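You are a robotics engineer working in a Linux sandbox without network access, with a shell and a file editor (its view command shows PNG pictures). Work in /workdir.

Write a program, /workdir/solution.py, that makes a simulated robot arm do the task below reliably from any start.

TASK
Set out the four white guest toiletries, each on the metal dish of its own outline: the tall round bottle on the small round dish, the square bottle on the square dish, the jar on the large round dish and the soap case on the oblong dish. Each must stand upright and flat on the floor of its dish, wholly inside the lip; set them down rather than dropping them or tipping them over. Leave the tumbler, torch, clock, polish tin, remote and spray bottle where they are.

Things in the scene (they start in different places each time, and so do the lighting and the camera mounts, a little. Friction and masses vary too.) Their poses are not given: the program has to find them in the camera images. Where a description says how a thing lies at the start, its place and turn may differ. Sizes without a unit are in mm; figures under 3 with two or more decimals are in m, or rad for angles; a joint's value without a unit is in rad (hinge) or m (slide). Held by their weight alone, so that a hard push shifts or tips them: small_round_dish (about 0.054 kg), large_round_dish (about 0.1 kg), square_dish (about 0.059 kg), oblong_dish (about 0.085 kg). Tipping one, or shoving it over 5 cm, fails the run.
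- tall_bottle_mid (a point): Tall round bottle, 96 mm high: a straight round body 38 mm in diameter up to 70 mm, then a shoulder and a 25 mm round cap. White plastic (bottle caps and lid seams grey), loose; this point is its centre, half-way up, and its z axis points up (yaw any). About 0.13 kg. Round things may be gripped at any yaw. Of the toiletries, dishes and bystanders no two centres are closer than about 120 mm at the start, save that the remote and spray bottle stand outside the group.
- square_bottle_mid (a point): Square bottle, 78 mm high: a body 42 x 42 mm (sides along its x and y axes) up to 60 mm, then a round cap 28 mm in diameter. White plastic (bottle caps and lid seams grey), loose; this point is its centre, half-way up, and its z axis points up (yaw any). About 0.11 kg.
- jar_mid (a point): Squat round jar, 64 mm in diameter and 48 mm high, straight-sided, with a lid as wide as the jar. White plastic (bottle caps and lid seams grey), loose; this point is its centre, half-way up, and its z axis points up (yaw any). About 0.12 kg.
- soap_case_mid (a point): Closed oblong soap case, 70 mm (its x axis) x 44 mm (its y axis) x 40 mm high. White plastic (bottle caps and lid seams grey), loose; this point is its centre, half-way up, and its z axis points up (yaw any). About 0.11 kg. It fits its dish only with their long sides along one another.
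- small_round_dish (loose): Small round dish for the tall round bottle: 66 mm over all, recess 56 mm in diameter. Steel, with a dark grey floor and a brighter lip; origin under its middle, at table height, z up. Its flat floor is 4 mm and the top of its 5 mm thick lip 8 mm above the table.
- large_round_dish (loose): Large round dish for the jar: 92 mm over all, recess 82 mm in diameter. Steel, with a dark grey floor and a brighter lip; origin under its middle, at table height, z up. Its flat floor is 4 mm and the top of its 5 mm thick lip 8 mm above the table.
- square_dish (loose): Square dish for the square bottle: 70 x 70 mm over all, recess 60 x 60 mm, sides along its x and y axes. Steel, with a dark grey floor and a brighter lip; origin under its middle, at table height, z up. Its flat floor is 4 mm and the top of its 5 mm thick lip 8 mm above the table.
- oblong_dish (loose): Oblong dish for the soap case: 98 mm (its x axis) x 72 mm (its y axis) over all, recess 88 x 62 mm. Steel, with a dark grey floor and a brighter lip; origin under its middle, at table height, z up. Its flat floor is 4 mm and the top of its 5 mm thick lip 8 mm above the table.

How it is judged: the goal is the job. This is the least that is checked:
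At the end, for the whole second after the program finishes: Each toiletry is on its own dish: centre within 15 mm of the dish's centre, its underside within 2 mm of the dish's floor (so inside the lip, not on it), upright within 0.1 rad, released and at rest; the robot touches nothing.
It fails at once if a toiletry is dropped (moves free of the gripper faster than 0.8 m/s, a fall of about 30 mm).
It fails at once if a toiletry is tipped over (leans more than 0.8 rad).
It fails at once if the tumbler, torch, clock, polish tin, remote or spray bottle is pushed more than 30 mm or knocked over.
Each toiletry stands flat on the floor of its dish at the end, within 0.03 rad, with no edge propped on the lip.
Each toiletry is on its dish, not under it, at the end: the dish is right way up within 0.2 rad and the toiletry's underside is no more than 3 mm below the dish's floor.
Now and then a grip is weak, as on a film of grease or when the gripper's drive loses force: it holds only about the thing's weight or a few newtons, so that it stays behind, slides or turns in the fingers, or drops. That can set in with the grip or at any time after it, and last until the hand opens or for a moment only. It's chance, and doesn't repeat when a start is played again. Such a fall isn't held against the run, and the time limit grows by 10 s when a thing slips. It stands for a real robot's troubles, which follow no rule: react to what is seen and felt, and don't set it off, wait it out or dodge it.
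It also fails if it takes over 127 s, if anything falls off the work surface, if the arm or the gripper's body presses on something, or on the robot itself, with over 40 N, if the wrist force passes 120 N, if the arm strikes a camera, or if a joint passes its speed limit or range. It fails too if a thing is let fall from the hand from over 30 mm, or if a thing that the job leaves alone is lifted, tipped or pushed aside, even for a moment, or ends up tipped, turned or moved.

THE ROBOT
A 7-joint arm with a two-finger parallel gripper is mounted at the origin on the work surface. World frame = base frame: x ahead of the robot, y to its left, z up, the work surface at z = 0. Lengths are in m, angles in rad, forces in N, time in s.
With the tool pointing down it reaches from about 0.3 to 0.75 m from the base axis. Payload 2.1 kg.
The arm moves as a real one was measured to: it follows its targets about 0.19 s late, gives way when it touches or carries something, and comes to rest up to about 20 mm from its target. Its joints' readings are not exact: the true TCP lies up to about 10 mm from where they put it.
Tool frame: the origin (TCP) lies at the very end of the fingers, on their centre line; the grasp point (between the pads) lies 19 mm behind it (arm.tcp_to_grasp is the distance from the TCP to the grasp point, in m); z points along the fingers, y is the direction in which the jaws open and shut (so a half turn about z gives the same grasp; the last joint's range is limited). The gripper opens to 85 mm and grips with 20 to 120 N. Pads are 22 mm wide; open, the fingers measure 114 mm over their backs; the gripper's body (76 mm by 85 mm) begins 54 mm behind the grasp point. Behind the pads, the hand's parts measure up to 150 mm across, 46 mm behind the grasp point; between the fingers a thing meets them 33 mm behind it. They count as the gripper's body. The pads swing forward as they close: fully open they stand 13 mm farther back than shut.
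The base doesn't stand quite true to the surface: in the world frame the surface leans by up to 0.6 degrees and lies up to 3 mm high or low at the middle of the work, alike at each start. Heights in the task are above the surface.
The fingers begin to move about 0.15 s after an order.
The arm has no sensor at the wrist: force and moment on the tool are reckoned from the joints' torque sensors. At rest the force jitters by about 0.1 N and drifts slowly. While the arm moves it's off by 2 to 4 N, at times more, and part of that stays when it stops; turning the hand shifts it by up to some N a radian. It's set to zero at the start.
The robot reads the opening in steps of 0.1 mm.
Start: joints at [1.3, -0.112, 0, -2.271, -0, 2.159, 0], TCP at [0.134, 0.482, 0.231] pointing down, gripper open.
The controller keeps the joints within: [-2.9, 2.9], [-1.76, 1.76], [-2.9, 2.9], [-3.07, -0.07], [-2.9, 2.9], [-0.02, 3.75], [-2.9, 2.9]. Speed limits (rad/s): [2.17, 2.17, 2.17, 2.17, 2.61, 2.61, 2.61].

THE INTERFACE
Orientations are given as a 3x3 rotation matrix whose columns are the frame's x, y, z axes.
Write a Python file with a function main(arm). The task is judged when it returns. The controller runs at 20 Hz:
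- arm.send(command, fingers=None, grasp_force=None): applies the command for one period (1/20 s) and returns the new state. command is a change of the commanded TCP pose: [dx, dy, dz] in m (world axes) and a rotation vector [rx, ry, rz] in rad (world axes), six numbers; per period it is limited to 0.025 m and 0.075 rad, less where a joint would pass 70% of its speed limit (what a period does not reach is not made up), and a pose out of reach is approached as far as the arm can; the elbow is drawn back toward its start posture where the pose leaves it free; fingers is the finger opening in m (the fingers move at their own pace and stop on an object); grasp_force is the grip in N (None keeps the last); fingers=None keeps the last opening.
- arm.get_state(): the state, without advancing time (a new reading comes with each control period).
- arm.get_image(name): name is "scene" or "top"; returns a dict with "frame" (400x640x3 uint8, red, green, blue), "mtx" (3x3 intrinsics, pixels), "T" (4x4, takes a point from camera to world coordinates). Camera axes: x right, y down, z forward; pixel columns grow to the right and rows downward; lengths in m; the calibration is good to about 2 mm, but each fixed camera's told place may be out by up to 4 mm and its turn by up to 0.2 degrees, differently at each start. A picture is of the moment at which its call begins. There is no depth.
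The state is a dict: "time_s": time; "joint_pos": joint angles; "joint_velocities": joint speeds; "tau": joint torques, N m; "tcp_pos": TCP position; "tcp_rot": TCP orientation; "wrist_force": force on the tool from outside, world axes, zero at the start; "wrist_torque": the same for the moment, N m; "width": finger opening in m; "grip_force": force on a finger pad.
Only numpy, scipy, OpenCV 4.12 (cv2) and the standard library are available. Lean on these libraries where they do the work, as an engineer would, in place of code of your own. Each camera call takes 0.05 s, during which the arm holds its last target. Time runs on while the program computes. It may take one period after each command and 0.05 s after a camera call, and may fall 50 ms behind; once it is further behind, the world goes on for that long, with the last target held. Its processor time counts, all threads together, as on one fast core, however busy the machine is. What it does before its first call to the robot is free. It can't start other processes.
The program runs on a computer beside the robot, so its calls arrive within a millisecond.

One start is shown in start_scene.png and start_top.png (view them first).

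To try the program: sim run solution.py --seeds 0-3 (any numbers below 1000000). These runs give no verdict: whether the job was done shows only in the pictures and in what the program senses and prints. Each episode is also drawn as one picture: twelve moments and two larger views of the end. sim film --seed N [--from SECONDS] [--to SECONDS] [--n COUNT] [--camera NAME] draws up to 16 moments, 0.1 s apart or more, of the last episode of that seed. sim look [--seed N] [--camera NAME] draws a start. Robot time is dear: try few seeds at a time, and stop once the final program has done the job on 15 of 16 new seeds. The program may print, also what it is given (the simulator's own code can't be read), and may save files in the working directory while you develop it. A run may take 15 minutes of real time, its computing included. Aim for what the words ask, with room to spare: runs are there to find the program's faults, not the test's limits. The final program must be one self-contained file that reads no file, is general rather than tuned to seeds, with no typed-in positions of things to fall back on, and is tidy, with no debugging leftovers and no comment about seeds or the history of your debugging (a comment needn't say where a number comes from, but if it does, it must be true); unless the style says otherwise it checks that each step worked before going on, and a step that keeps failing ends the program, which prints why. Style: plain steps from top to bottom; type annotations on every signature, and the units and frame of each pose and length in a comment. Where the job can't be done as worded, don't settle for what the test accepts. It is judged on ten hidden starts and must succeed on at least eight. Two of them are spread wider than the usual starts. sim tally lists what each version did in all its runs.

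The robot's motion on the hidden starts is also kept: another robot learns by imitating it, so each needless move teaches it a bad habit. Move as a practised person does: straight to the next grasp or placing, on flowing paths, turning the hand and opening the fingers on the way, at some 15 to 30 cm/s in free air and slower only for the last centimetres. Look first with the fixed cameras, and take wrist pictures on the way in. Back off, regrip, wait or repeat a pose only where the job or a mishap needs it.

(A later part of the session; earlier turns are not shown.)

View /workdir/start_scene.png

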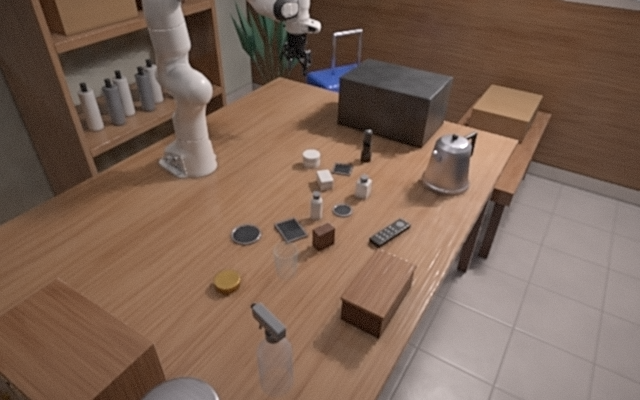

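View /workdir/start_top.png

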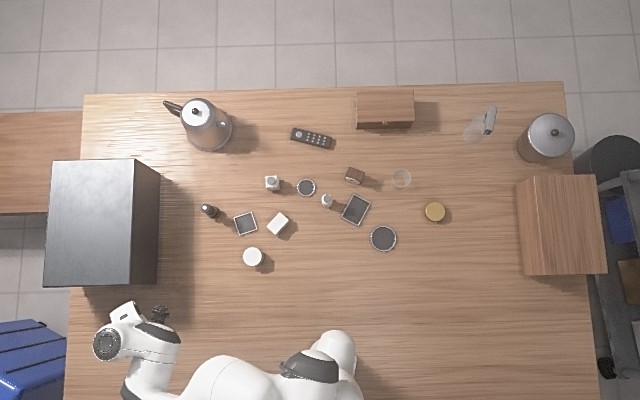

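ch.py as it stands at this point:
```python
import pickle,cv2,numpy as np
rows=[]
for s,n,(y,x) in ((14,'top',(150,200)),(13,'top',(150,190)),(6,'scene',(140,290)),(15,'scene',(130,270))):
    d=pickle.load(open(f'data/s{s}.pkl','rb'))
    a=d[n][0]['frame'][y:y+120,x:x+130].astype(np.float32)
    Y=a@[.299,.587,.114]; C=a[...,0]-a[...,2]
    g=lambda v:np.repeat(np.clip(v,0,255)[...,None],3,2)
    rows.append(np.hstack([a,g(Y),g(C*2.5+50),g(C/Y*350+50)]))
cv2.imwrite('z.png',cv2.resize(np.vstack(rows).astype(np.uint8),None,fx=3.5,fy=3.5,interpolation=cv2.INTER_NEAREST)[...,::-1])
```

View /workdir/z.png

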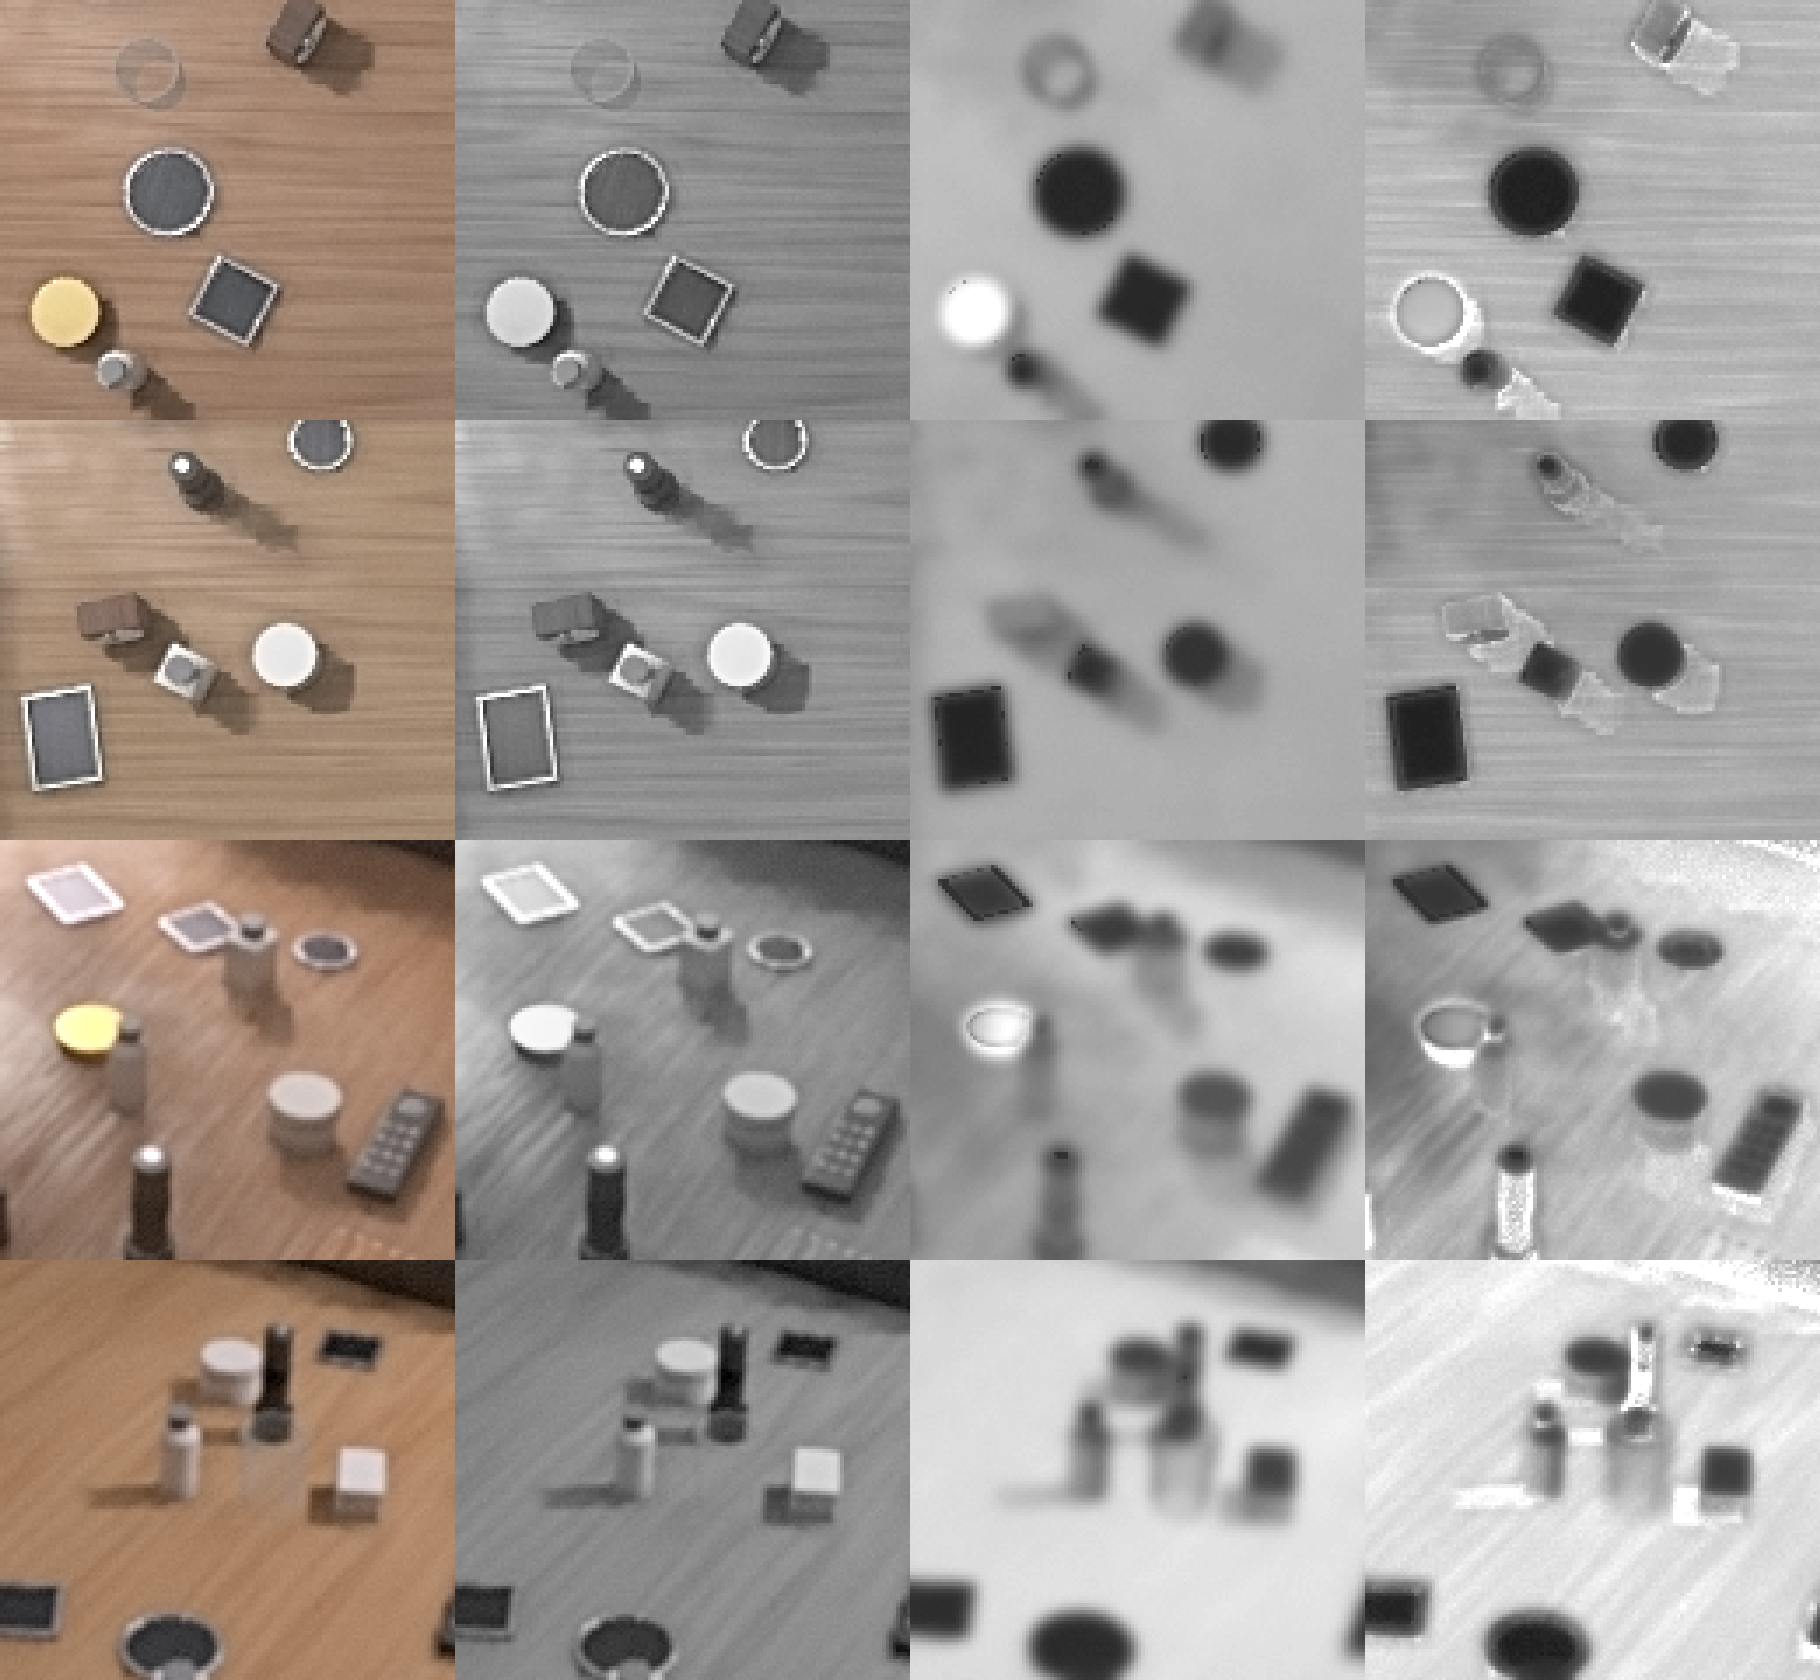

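```bash
cd /workdir; cat > ex1.py <<'E'
import numpy as np, pickle
from scipy.spatial.transform import Rotation as Ro
def main(arm):
    s=arm.get_state(); cp=s['tcp_pos'].copy(); yaw=1.3
    log=[];ims=[]
    def snap():
        for n in('scene','top'):
            st=arm.get_state(); ims.append((n,st,arm.get_image(n)))
    snap()
    W=[((.45,.25,.2),.5,.085),((.55,.1,.19),-1.0,.085),((.5,-.25,.19),-1.0,.085),((.5,-.25,.19),-1.0,.064),((.5,-.25,.19),-1.0,.042),((.5,-.25,.19),.57,.064),((.5,-.25,.19),-.2,.064),((.65,-.2,.19),-1.8,.064),((.4,-.3,.19),-1.,.064),((.65,.25,.19),-.3,.064),((.4,0,.19),0,.064)]
    for p,y,w in W:
        p=np.array(p); p0=cp.copy(); y0=yaw
        n=int(20*max(np.linalg.norm(p-p0)/.17,abs(y-y0)/.7,.3))
        for i in range(1,n+21):
            u=min(i/n,1); u=u**3*(10-15*u+6*u*u)
            q=p0+(p-p0)*u; yy=y0+(y-y0)*u
            s=arm.send([*(q-cp),0,0,yy-yaw],fingers=w); cp=q; yaw=yy
            log.append((cp,yaw,s))
        snap()
    for ax in range(3):
      for sg in (1,-1,-1,1):
        for i in range(15):
            d=np.zeros(3); d[ax]=sg*.001; cp=cp+d
            log.append((cp,yaw,arm.send([*d,0,0,0])))
    pickle.dump((log,ims),open('data/ex1.pkl','wb'))
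E
sim run ex1.py --seeds 1; cat > plot.py <<'E'
import numpy as np,cv2
def plot(panels,fn,W=1800,H=260):
    out=[]
    for title,t,Y in panels:
        Y=np.array(Y,float).reshape(len(t),-1); t=np.array(t); im=np.full((H,W,3),255,np.uint8); lo,hi=Y.min(),Y.max()+1e-9
        fy=lambda v:(H-10-(v-lo)/(hi-lo)*(H-30)); fx=lambda v:60+(v-t[0])/(t[-1]-t[0])*(W-70)
        for v in np.linspace(lo,hi,5):
            cv2.line(im,(60,int(fy(v))),(W,int(fy(v))),(225,)*3); cv2.putText(im,f'{v:.3g}',(0,int(fy(v))+4),0,.45,(0,0,0))
        cv2.line(im,(60,int(fy(0))),(W,int(fy(0))),(100,)*3)
        for v in range(int(t[0])+1,int(t[-1])+1): cv2.line(im,(int(fx(v)),20),(int(fx(v)),H),(235,)*3); cv2.putText(im,str(v),(int(fx(v)),H-1),0,.35,(0,0,0))
        for k in range(Y.shape[1]): cv2.polylines(im,[np.c_[fx(t),fy(Y[:,k])].astype(np.int32)],0,[(0,0,255),(0,160,0),(255,0,0),(0,0,0),(200,0,200),(200,200,0),(0,160,255)][k%7],1,cv2.LINE_AA)
        cv2.putText(im,title,(70,14),0,.5,(0,0,0)); out.append(im)
    cv2.imwrite(fn,np.vstack(out))
E
cat > a1.py <<'E'
import pickle,numpy as np,cv2
from plot import plot
from scipy.spatial.transform import Rotation as Ro
log,ims=pickle.load(open('data/ex1.pkl','rb'))
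t=[s['time_s'] for _,_,s in log]; g=lambda k:np.array([s[k] for _,_,s in log]); c=np.array([l[0] for l in log]); y=np.array([l[1] for l in log])
cd=np.vstack([c[:1]]*3+[c[:-3]]); yd=np.r_[[y[0]]*3,y[:-3]]
Rd=Ro.from_euler('z',yd)*Ro.from_euler('x',np.pi)
plot([('pos',t,g('tcp_pos')),('err mm vs delayed',t,1e3*(g('tcp_pos')-cd)),('rot err',t,(Ro.from_matrix(g('tcp_rot'))*Rd.inv()).as_rotvec()),('F',t,g('wrist_force')),('w',t,g('width')),('q',t,g('joint_pos'))],'p.png')
T=[]
for n,s,im in ims:
    P=np.linalg.inv(im['T'])@np.r_[s['tcp_pos']+[0,0,.06],1]; u=(im['mtx']@P[:3])[:2]/P[2]
    P=np.linalg.inv(im['T'])@np.r_[s['tcp_pos'],1]; v=(im['mtx']@P[:3])[:2]/P[2]
    u=np.round(u); a=cv2.resize(cv2.getRectSubPix(im['frame'],(91,91),tuple(u)),None,fx=5,fy=5,interpolation=cv2.INTER_CUBIC)
    cv2.circle(a,tuple(((v-u+45.5)*5).astype(int)),2,(255,0,0),-1); T.append(a)
for k,n in enumerate(('scene','top')):
    A=T[k::2]; cv2.imwrite(f'm_{n}.png',np.vstack([np.hstack(A[i*4:i*4+4]) for i in range(3)])[...,::-1])
E
python3 a1.py
```

View /workdir/p.png

View /workdir/m_scene.png

View /workdir/m_top.png

```text
seed 1: ran (42.2 s)
  peaks (forces smoothed over 0.04 s; joint_speed as a share of its limit): {'wrist_N': 1.35, 'joint_speed': 0.55}
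seed 1 drawn, picture: /workdir/pics/film_17_1.png
1 run
```

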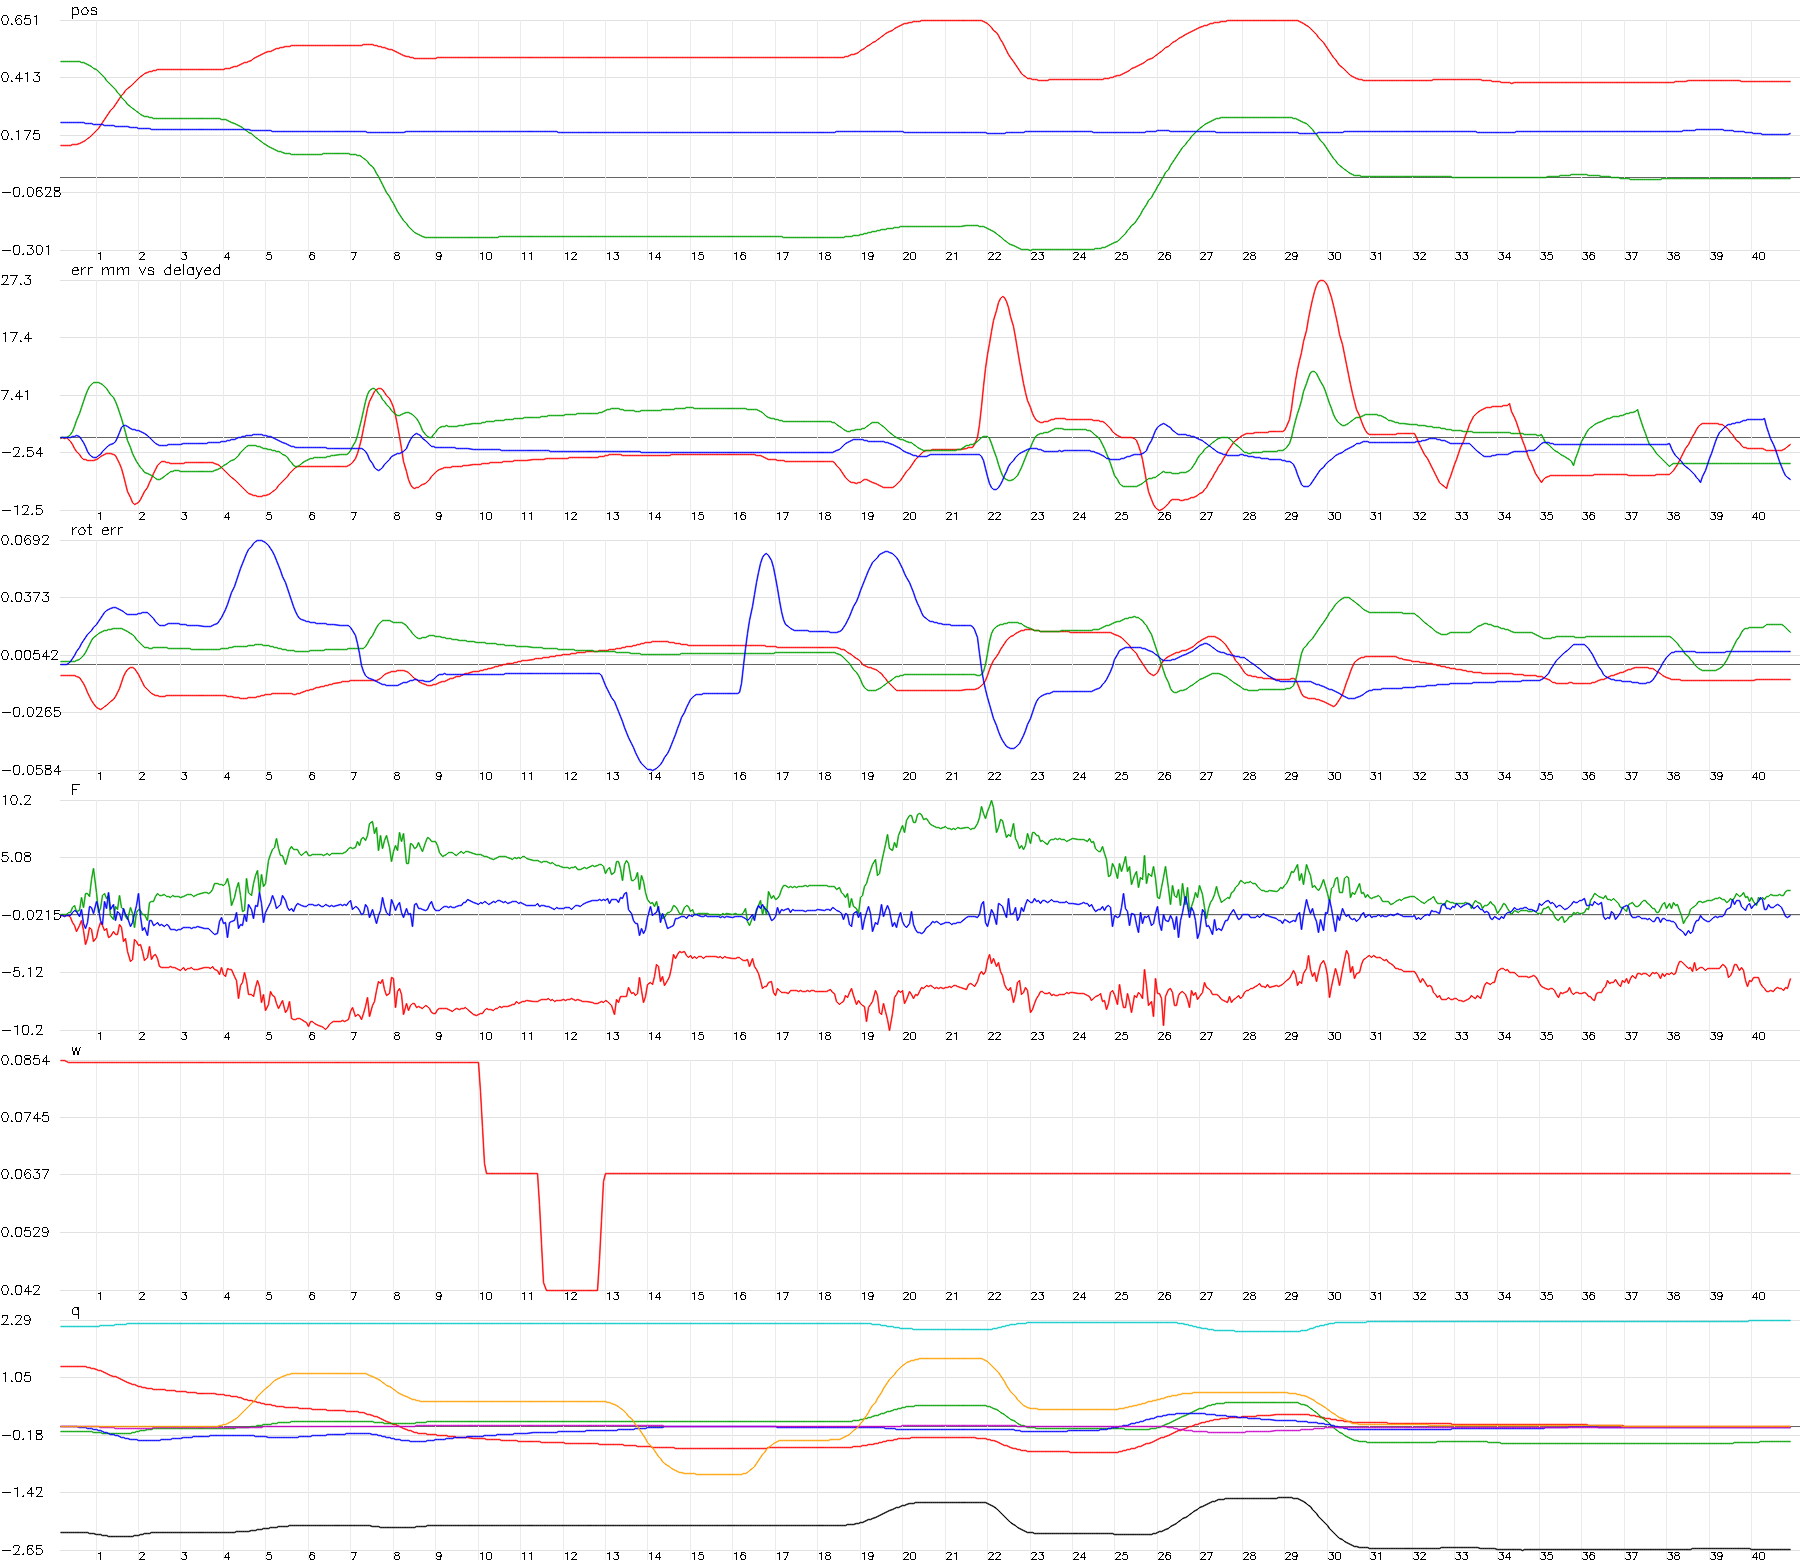

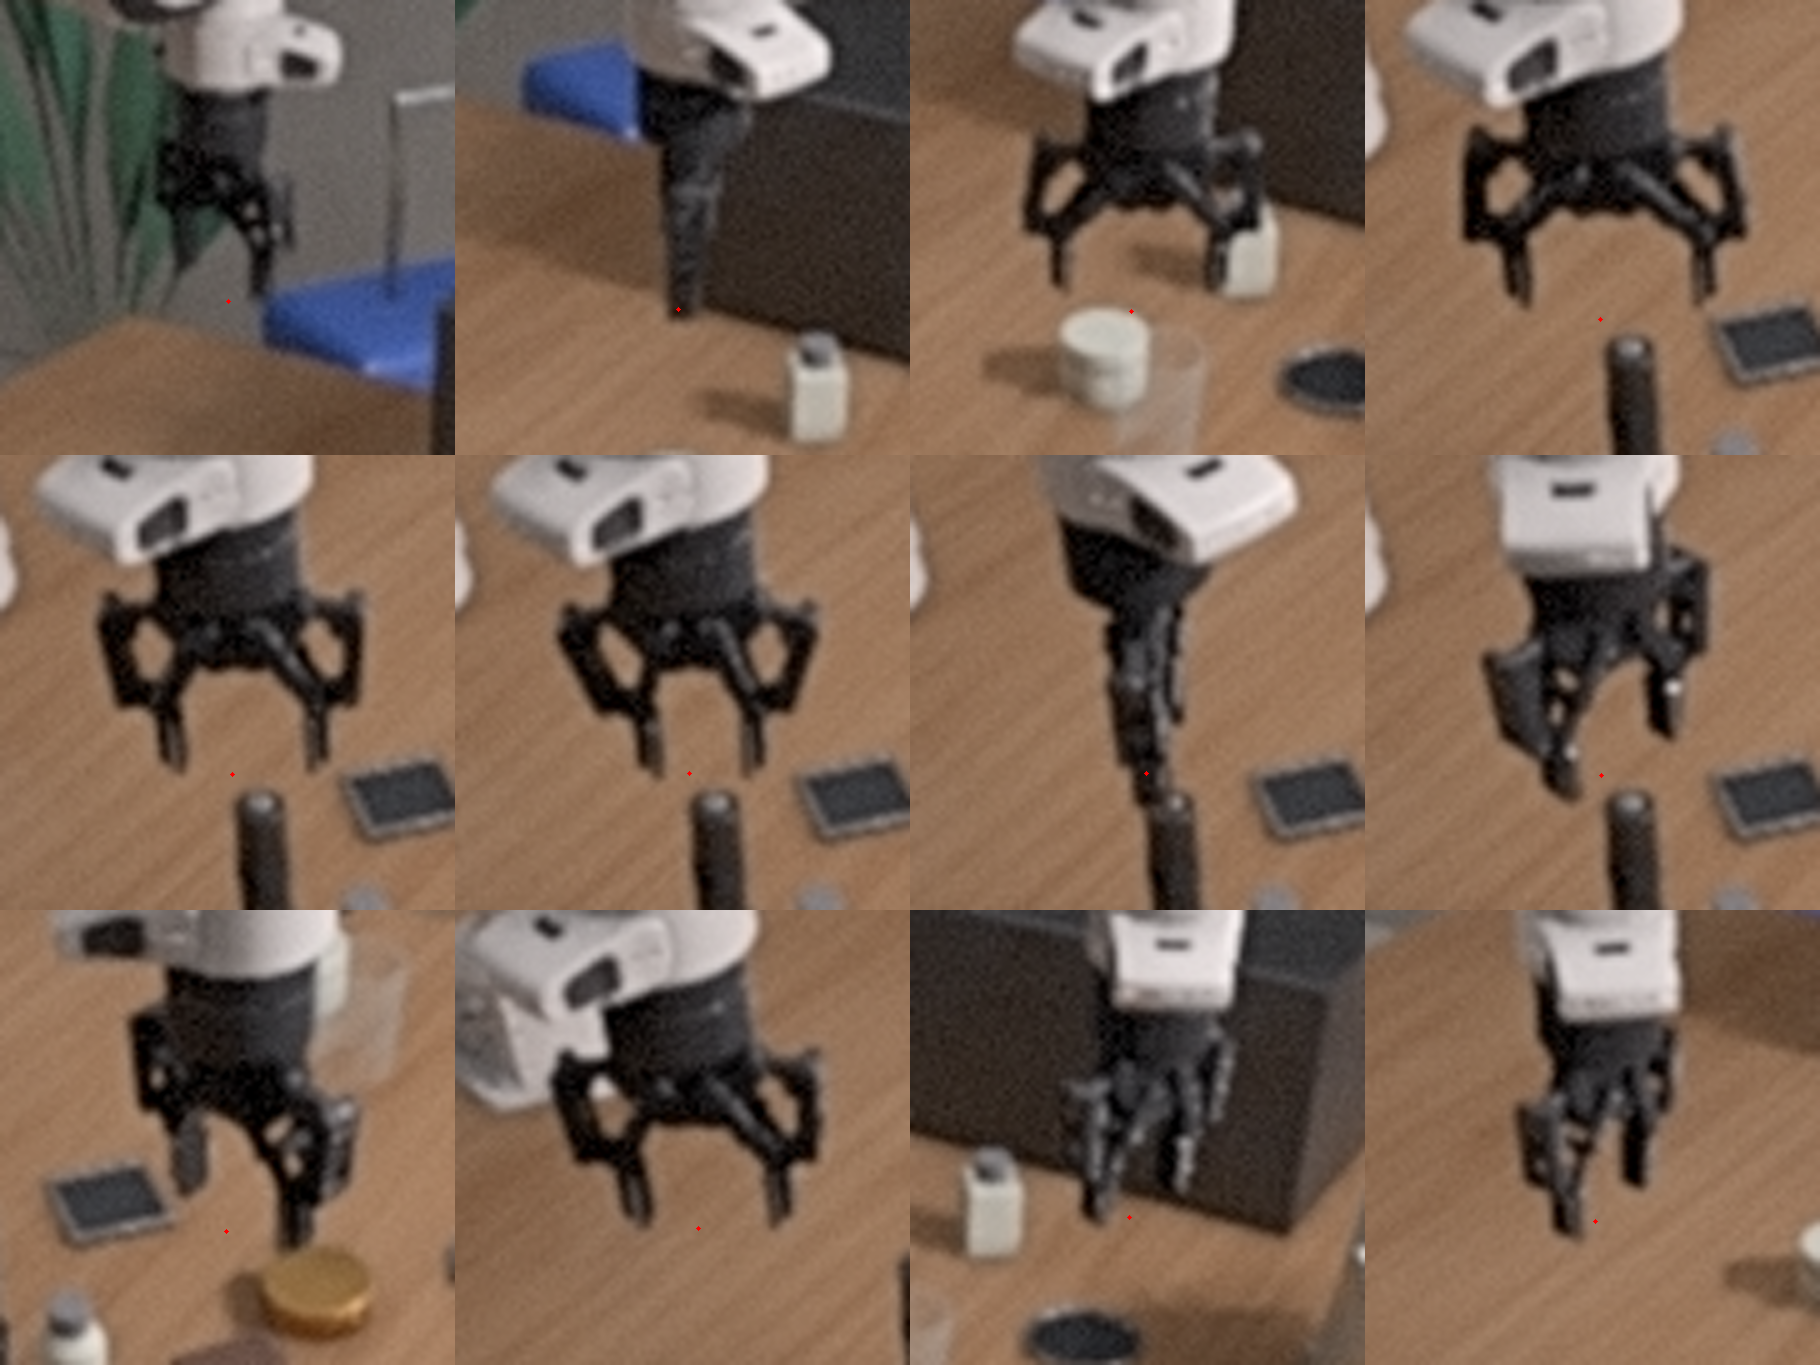

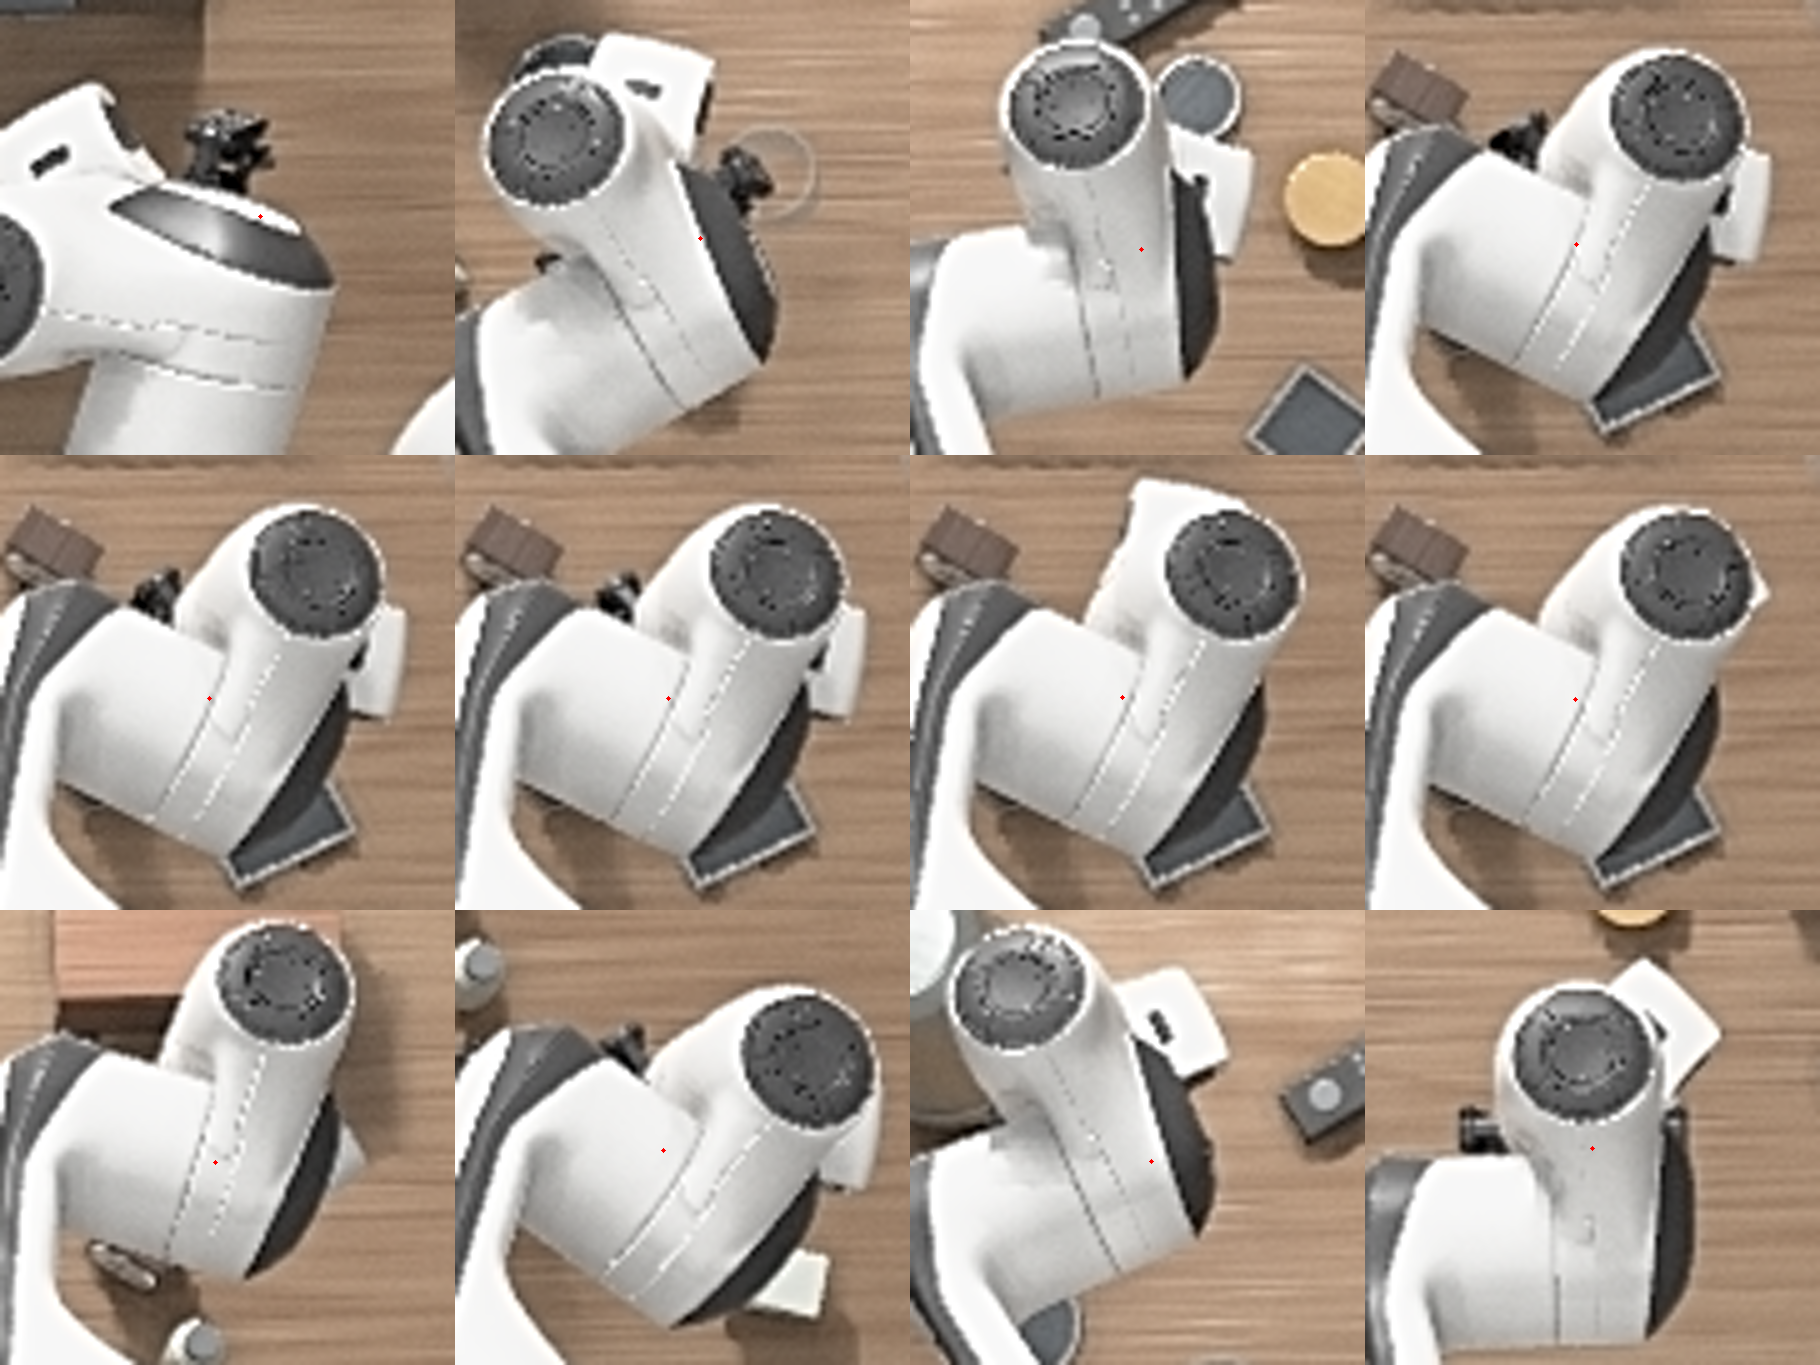

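```bash
cd /workdir; cat > p1.py <<'E'
"""Set four toiletries on their dishes, guided by two fixed cameras and by touch.

Units are m, rad, N and s. Positions are in the world (base) frame unless a comment names another.
A "pose" is [x, y, z, yaw]: the middle of a thing's underside, or the TCP of the hand pointing down.
Pixels are [column, row].
"""
from collections.abc import Callable
from typing import Any, NamedTuple

import cv2
import numpy as np
from scipy import ndimage
from scipy.optimize import least_squares, linear_sum_assignment
from scipy.spatial.transform import Rotation

cv2.setNumThreads(1)
Array = np.ndarray


class Failure(Exception):
    """A step that cannot be made to work; the text says why."""


# ---------------------------------------------------------------- shapes

class Mesh(NamedTuple):
    quads: Array  # (n, 4, 3) corners in m, anticlockwise seen from outside
    paint: Array  # (n,) material of each face


WHITE, GREY, STEEL, DARK = range(4)


def circle(diameter: float, z: float) -> Array:
    """Level ring of points about the z axis (m, the shape's own frame)."""
    a = np.linspace(0, 2 * np.pi, 20, endpoint=False)
    return np.c_[diameter / 2 * np.cos(a), diameter / 2 * np.sin(a), np.full(len(a), z)]


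def oblong(length: float, width: float, z: float) -> Array:
    """Level rectangle about the z axis, its length along x (m, the shape's own frame)."""
    return np.array([[i * length / 2, j * width / 2, z] for i, j in ((1, 1), (-1, 1), (-1, -1), (1, -1))])


def join(*meshes: Mesh) -> Mesh:
    return Mesh(*map(np.concatenate, zip(*meshes)))


def loft(rings: list[Array], paint: int, lid: int | None = None) -> Mesh:
    """Skin over successive rings (m), closed by a flat face on the last."""
    quads = [np.stack([a, np.roll(a, -1, 0), np.roll(b, -1, 0), b], 1) for a, b in zip(rings, rings[1:])]
    top = np.array([rings[-1][[i, i + 1, -i - 2, -i - 1]] for i in range(len(rings[-1]) // 2 - 1)])
    paints = [paint] * sum(map(len, quads)) + [paint if lid is None else lid] * len(top)
    return Mesh(np.concatenate(quads + [top]), np.array(paints))


def dish(outline: Callable[..., Array], *size: float) -> Mesh:
    """Dish of the given outline and overall size (m), origin under its middle."""
    recess = [s - 0.010 for s in size]
    rings = [outline(*size, 0), outline(*size, 0.008), outline(*recess, 0.008), outline(*recess, DISH_FLOOR)]
    return loft(rings, STEEL, DARK)


def turn(yaw: float) -> Array:
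    """Rotation matrix of a turn (rad) about z."""
    return cv2.Rodrigues(np.array([0.0, 0.0, yaw]))[0]


def moved(mesh: Mesh, position: Array, rotation: Array) -> Mesh:
    """The mesh with its own frame put at a world position (m) and rotation."""
    return Mesh(mesh.quads @ rotation.T + position, mesh.paint)


class Shape(NamedTuple):
    mesh: Mesh  # own frame, origin under the middle
    symmetry: float  # smallest turn about z (rad) that leaves it alike; 0 if round

    @property
    def size(self) -> Array:
        """Length, width and height (m, own frame)."""
        return np.ptp(self.mesh.quads, axis=(0, 1))


DISH_FLOOR = 0.004  # m above the table
SHAPES = {
    "tall bottle": Shape(join(loft([circle(0.038, 0), circle(0.038, 0.070), circle(0.027, 0.078)], WHITE),
                              loft([circle(0.025, 0.078), circle(0.025, 0.096)], GREY)), 0),
    "square bottle": Shape(join(loft([oblong(0.042, 0.042, 0), oblong(0.042, 0.042, 0.060)], WHITE),
                                loft([circle(0.028, 0.060), circle(0.028, 0.078)], GREY)), np.pi / 2),
    "jar": Shape(loft([circle(0.064, 0), circle(0.064, 0.048)], WHITE), 0),
    "soap case": Shape(loft([oblong(0.070, 0.044, 0), oblong(0.070, 0.044, 0.040)], WHITE), np.pi),
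    "small round dish": Shape(dish(circle, 0.066), 0),
    "square dish": Shape(dish(oblong, 0.070, 0.070), np.pi / 2),
    "large round dish": Shape(dish(circle, 0.092), 0),
    "oblong dish": Shape(dish(oblong, 0.098, 0.072), np.pi),
}
DISH_OF = {"tall bottle": "small round dish", "square bottle": "square dish",
           "jar": "large round dish", "soap case": "oblong dish"}


# ---------------------------------------------------------------- pictures

class View:
    """One picture with its calibration."""

    def __init__(self, image: dict[str, Array]) -> None:
        self.rgb = image["frame"].astype(np.float32)
        self.grey = cv2.GaussianBlur(cv2.cvtColor(self.rgb, cv2.COLOR_RGB2GRAY), (0, 0), 0.7)
        self.mtx = image["mtx"]
        self.rotation, self.origin = image["T"][:3, :3], image["T"][:3, 3]  # camera in the world, m

    def project(self, points: Array) -> Array:
        """Pixels of world points (m)."""
        rays = (points - self.origin) @ (self.rotation @ self.mtx.T)
        return rays[..., :2] / rays[..., 2:]

    def at_height(self, pixel: Array, z: float) -> Array:
        """World point (m) at height z on a pixel's line of sight."""
        ray = self.rotation @ np.linalg.solve(self.mtx, [*pixel, 1.0])
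        return self.origin + ray * (z - self.origin[2]) / ray[2]


def window(view: View, mesh: Mesh, margin: int) -> tuple[Array, Array]:
    """First pixel and size (pixels) of a patch round a world mesh."""
    pixels = view.project(mesh.quads).reshape(-1, 2)
    corner = np.floor(pixels.min(0)) - margin
    return corner, (np.ceil(pixels.max(0)) + margin + 1 - corner).astype(int)


def crop(image: Array, corner: Array, size: Array) -> Array:
    return cv2.getRectSubPix(image, size.tolist(), (corner + (size - 1) / 2).tolist())


def render(view: View, mesh: Mesh, corner: Array, size: Array) -> Array:
    """Layers of a patch showing a world mesh: first its coverage, then four shading terms for each material.

    Under any soft light the mesh looks like a weighted sum of the shading layers.
    """
    fine = 5
    normals = np.cross(mesh.quads[:, 2] - mesh.quads[:, 0], mesh.quads[:, 3] - mesh.quads[:, 1])
    normals /= np.linalg.norm(normals, axis=1, keepdims=True)
    centres = mesh.quads.mean(1)
    facing = np.flatnonzero(((view.origin - centres) * normals).sum(1) > 0)
    corners = np.round(((view.project(mesh.quads) - corner + 0.5) * fine - 0.5) * 16).astype(np.int32)
    faces = np.full(size[::-1] * fine, len(normals), np.uint16)
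    for i in facing[np.argsort(centres[facing, 2])]:
        cv2.fillConvexPoly(faces, corners[i], int(i), shift=4)
    ones = np.ones((len(normals), 1))
    terms = np.hstack([ones] + [np.c_[ones, normals] * (mesh.paint == p)[:, None] for p in np.unique(mesh.paint)])
    terms = np.vstack([terms, 0 * terms[0]]).astype(np.float32)
    layers = cv2.resize(terms.take(faces, 0), size.tolist(), interpolation=cv2.INTER_AREA)
    return cv2.GaussianBlur(layers, (0, 0), 0.8)


def backdrop(patch: Array, cover: Array) -> Array:
    """The patch with the covered part filled in from round about."""
    known = (cv2.dilate(cover, np.ones((3, 3))) < 0.2).astype(np.float32)
    both = np.dstack([patch * known, known])
    spread = cv2.GaussianBlur(both, (0, 0), 1.2) + 1e-3 * cv2.GaussianBlur(both, (0, 0), 5)
    return np.where(known > 0, patch, spread[..., 0] / (spread[..., 1] + 1e-12))


def regress(terms: Array, target: Array, weight: Array) -> Array:
    """Weighted linear least squares, slightly damped."""
    weighted = terms.T * weight
    return np.linalg.solve(weighted @ terms + 1e-3 * np.eye(terms.shape[1]), weighted @ target)


class Match(NamedTuple):
    pixel: Array  # where the anchor point is seen
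    yaw: float  # rad by which the mesh was turned about the anchor
    misfit: float  # share of the contrast with the backdrop that is left unexplained
    spread: float  # rough standard error, pixels


def match(view: View, mesh: Mesh, anchor: Array, turning: bool = False, steps: int = 6) -> Match:
    """Slide (and turn) the drawing of a world mesh until it matches the picture; anchor is a world point (m)."""
    corner, size = window(view, mesh, 4)
    shift, yaw = np.zeros(2), 0.0
    layers = render(view, mesh, corner, size)
    for _ in range(steps):
        patch, cover = crop(view.grey, corner + shift, size), layers[..., 0]
        behind = backdrop(patch, cover)
        near = cover > 0.02
        shading, target = layers[near][:, 1:], (patch - behind * (1 - cover))[near]
        shades = regress(shading, target, np.ones(len(target)))
        drawing = layers[..., 1:] @ shades + behind * (1 - cover)
        error = (patch - drawing)[near]
        weight = 1 / (1 + (error / (3 * np.median(abs(error)) + 3)) ** 2)
        slopes = [-slope for slope in np.gradient(drawing)[::-1]]
        if turning:
            centred = Mesh(mesh.quads - anchor, mesh.paint)
            ahead, astern = (render(view, moved(centred, anchor, turn(yaw + d)), corner, size) for d in (0.04, -0.04))
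            change = (ahead - astern) / 0.08
            slopes.append(change[..., 1:] @ shades - behind * change[..., 0])
        slopes = np.stack(slopes, -1)[near]
        step = regress(np.c_[slopes, shading], error, weight)
        shift += np.clip(step[:2], -1.5, 1.5)
        if turning:
            yaw += np.clip(step[2], -0.15, 0.15)
            layers = render(view, moved(centred, anchor, turn(yaw)), corner, size)
        if abs(step[:2]).max() < 0.03 and (not turning or abs(step[2]) < 0.01):
            break
    noise = np.mean(error ** 2)
    sharpness = np.linalg.eigvalsh(slopes[:, :2].T * weight @ slopes[:, :2])[0]
    return Match(view.project(anchor) + shift, yaw, np.sqrt(noise / (np.mean((patch - behind)[near] ** 2) + 1e-6)),
                 3 * np.sqrt(noise / (sharpness + 1e-6)))


def fit_pose(view: View, shape: Shape, pose: Array) -> tuple[Array, float]:
    """Refine a standing thing's world pose (m, rad), keeping its height; also returns the misfit."""
    anchor = pose[:3] + [0, 0, 0.75 * shape.size[2]]
    found = match(view, moved(shape.mesh, pose[:3], turn(pose[3])), anchor, shape.symmetry > 0)
    return np.r_[view.at_height(found.pixel, anchor[2])[:2], pose[2], pose[3] + found.yaw], found.misfit


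def colourless(view: View) -> tuple[Array, Array]:
    """Maps of how colourless (wood 0, grey 1) and how bright (wood 1) each pixel is."""
    def of_wood(image: Array, scale: float) -> Array:
        return np.maximum(cv2.medianBlur(np.clip(image * scale, 0, 255).astype(np.uint8), 61), 1) / np.float32(scale)

    warmth = cv2.GaussianBlur(view.rgb[..., 0] - view.rgb[..., 2], (0, 0), 0.7)
    warmth /= cv2.GaussianBlur(view.grey, (0, 0), 1.7) + 1
    return 1 - warmth / of_wood(warmth, 255), view.grey / of_wood(view.grey, 1)
E
cat > t1.py <<'E'
from p1 import *
import pickle,time
ims=[]
for s in range(16):
    d=pickle.load(open(f'data/s{s}.pkl','rb')); v=View(d['top'][0])
    N,L=colourless(v); ims.append(np.clip(N[100:320,130:510]*170+60,0,255))
    dist=cv2.GaussianBlur(cv2.distanceTransform((N>.45).astype(np.uint8),cv2.DIST_L2,5),(0,0),2)
    pk=np.argwhere((dist==ndimage.maximum_filter(dist,13))&(dist>1))
    if s not in (0,13,14): continue
    print('seed',s)
    for r,c in pk:
        p=v.at_height([c,r],0)
        if not(.27<p[0]<.82 and abs(p[1])<.52): continue
        o=[];t=time.process_time()
        for n,sh in SHAPES.items():
            q=v.at_height([c,r],sh.size[2]*.7)
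            o.append(min(fit_pose(v,sh,np.r_[q[:2],0,y])[1] for y in np.arange(0,sh.symmetry+1e-3,.55)))
        print(p[:2].round(2),'%.1f L%.2f'%(dist[r,c],L[r,c]),np.round(o,2),round(time.process_time()-t,2))
cv2.imwrite('z.png',np.vstack([np.hstack(ims[i*4:i*4+4]) for i in range(4)]))
E
OPENBLAS_NUM_THREADS=1 python3 t1.py
```

View /workdir/z.png

```text
seed 0
[0.79 0.05] 4.5 L0.49 [0.54 0.49 0.66 0.49 0.66 0.57 0.56 0.47] 0.15
[ 0.78 -0.02] 4.5 L0.54 [0.51 0.55 0.53 0.44 0.5  0.47 0.6  0.38] 0.14
[0.77 0.46] 3.4 L1.11 [0.71 0.74 1.02 0.69 0.86 0.78 0.67 0.69] 0.15
[0.64 0.29] 8.9 L0.59 [0.67 0.42 0.35 0.28 0.33 0.26 0.34 0.16] 0.14
[ 0.64 -0.31] 4.5 L1.11 [0.07 0.45 0.83 0.59 0.61 0.75 0.77 0.68] 0.14
[ 0.64 -0.22] 7.8 L1.63 [0.29 0.27 0.08 0.28 0.09 0.29 0.35 0.48] 0.14
[ 0.56 -0.36] 6.6 L1.76 [0.29 0.2  0.37 0.11 0.27 0.27 0.48 0.42] 0.14
[0.56 0.08] 10.5 L0.59 [0.41 0.44 0.31 0.34 0.34 0.34 0.22 0.44] 0.13
[0.46 0.44] 8.8 L0.80 [0.71 0.5  0.66 0.54 0.6  0.36 0.77 0.68] 0.14
[ 0.45 -0.25] 3.4 L0.59 [0.51 0.58 0.64 0.57 0.63 0.65 0.69 0.66] 0.15
[ 0.45 -0.37] 5.7 L1.04 [0.39 0.29 0.65 0.59 0.58 0.62 0.88 0.75] 0.14
[0.32 0.28] 7.4 L0.64 [0.47 0.37 0.52 0.54 0.32 0.56 0.6  0.65] 0.14
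seed 13
[0.8  0.05] 4.2 L0.63 [0.39 0.31 0.5  0.34 0.44 0.44 0.59 0.44] 0.14
[ 0.73 -0.49] 2.3 L1.14 [0.51 0.45 0.63 0.43 0.58 0.74 0.9  0.48] 0.15
[0.69 0.15] 6.8 L0.75 [0.45 0.52 0.76 0.65 0.29 0.77 0.79 0.82] 0.15
[0.66 0.3 ] 2.0 L1.63 [0.39 0.51 0.94 0.69 0.72 0.8  1.08 0.75] 0.15
[ 0.63 -0.28] 10.2 L0.66 [0.41 0.42 0.28 0.34 0.3  0.37 0.22 0.42] 0.14
[ 0.59 -0.08] 5.9 L1.63 [0.42 0.12 0.43 0.08 0.32 0.44 0.58 0.56] 0.15
[ 0.48 -0.38] 1.6 L1.13 [0.31 0.38 0.55 0.55 0.53 0.62 0.74 0.7 ] 0.15
[0.46 0.19] 7.6 L1.59 [0.27 0.27 0.07 0.38 0.07 0.26 0.41 0.51] 0.15
[0.45 0.29] 5.0 L1.05 [0.32 0.33 0.69 0.5  0.6  0.73 0.94 0.71] 0.17
[ 0.39 -0.21] 3.7 L0.92 [0.15 0.45 0.77 0.76 0.78 0.85 0.87 0.77] 0.16
[0.38 0.42] 9.7 L0.90 [0.91 0.53 0.64 0.41 0.7  0.52 0.74 0.31] 0.14
[ 0.36 -0.3 ] 8.2 L0.66 [0.45 0.43 0.45 0.44 0.49 0.28 0.52 0.51] 0.14
seed 14
[0.77 0.06] 4.6 L0.69 [0.44 0.35 0.57 0.33 0.53 0.49 0.56 0.47] 0.15
[ 0.69 -0.5 ] 3.2 L1.16 [0.42 0.43 0.5  0.44 0.43 0.58 0.8  0.52] 0.16
[0.65 0.13] 1.0 L0.99 [0.43 0.42 0.42 0.34 0.43 0.37 0.39 0.26] 0.14
[ 0.64 -0.15] 2.5 L0.53 [0.49 0.53 0.58 0.56 0.56 0.57 0.61 0.57] 0.15
[ 0.58 -0.39] 8.1 L1.81 [0.32 0.24 0.09 0.28 0.09 0.29 0.37 0.47] 0.15
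[ 0.54 -0.16] 6.9 L0.56 [0.25 0.28 0.49 0.5  0.2  0.48 0.62 0.61] 0.14
[0.49 0.26] 10.9 L0.72 [0.73 0.63 0.31 0.4  0.33 0.43 0.26 0.58] 0.14
[ 0.47 -0.48] 9.0 L0.57 [0.36 0.26 0.35 0.29 0.31 0.37 0.42 0.14] 0.16
[ 0.41 -0.09] 6.2 L1.74 [0.25 0.1  0.45 0.07 0.39 0.44 0.61 0.57] 0.16
[0.38 0.19] 8.3 L0.67 [0.54 0.4  0.41 0.45 0.44 0.3  0.55 0.55] 0.14
[ 0.36 -0.32] 5.6 L0.99 [0.34 0.32 0.69 0.65 0.64 0.69 0.78 0.76] 0.14
[0.3  0.31] 3.7 L1.14 [0.29 0.46 0.9  0.6  0.93 0.6  0.71 0.56] 0.15
[ WARN:0@6.008] global loadsave.cpp:1063 imwrite_ Unsupported depth image for selected encoder is fallbacked to CV_8U.
```

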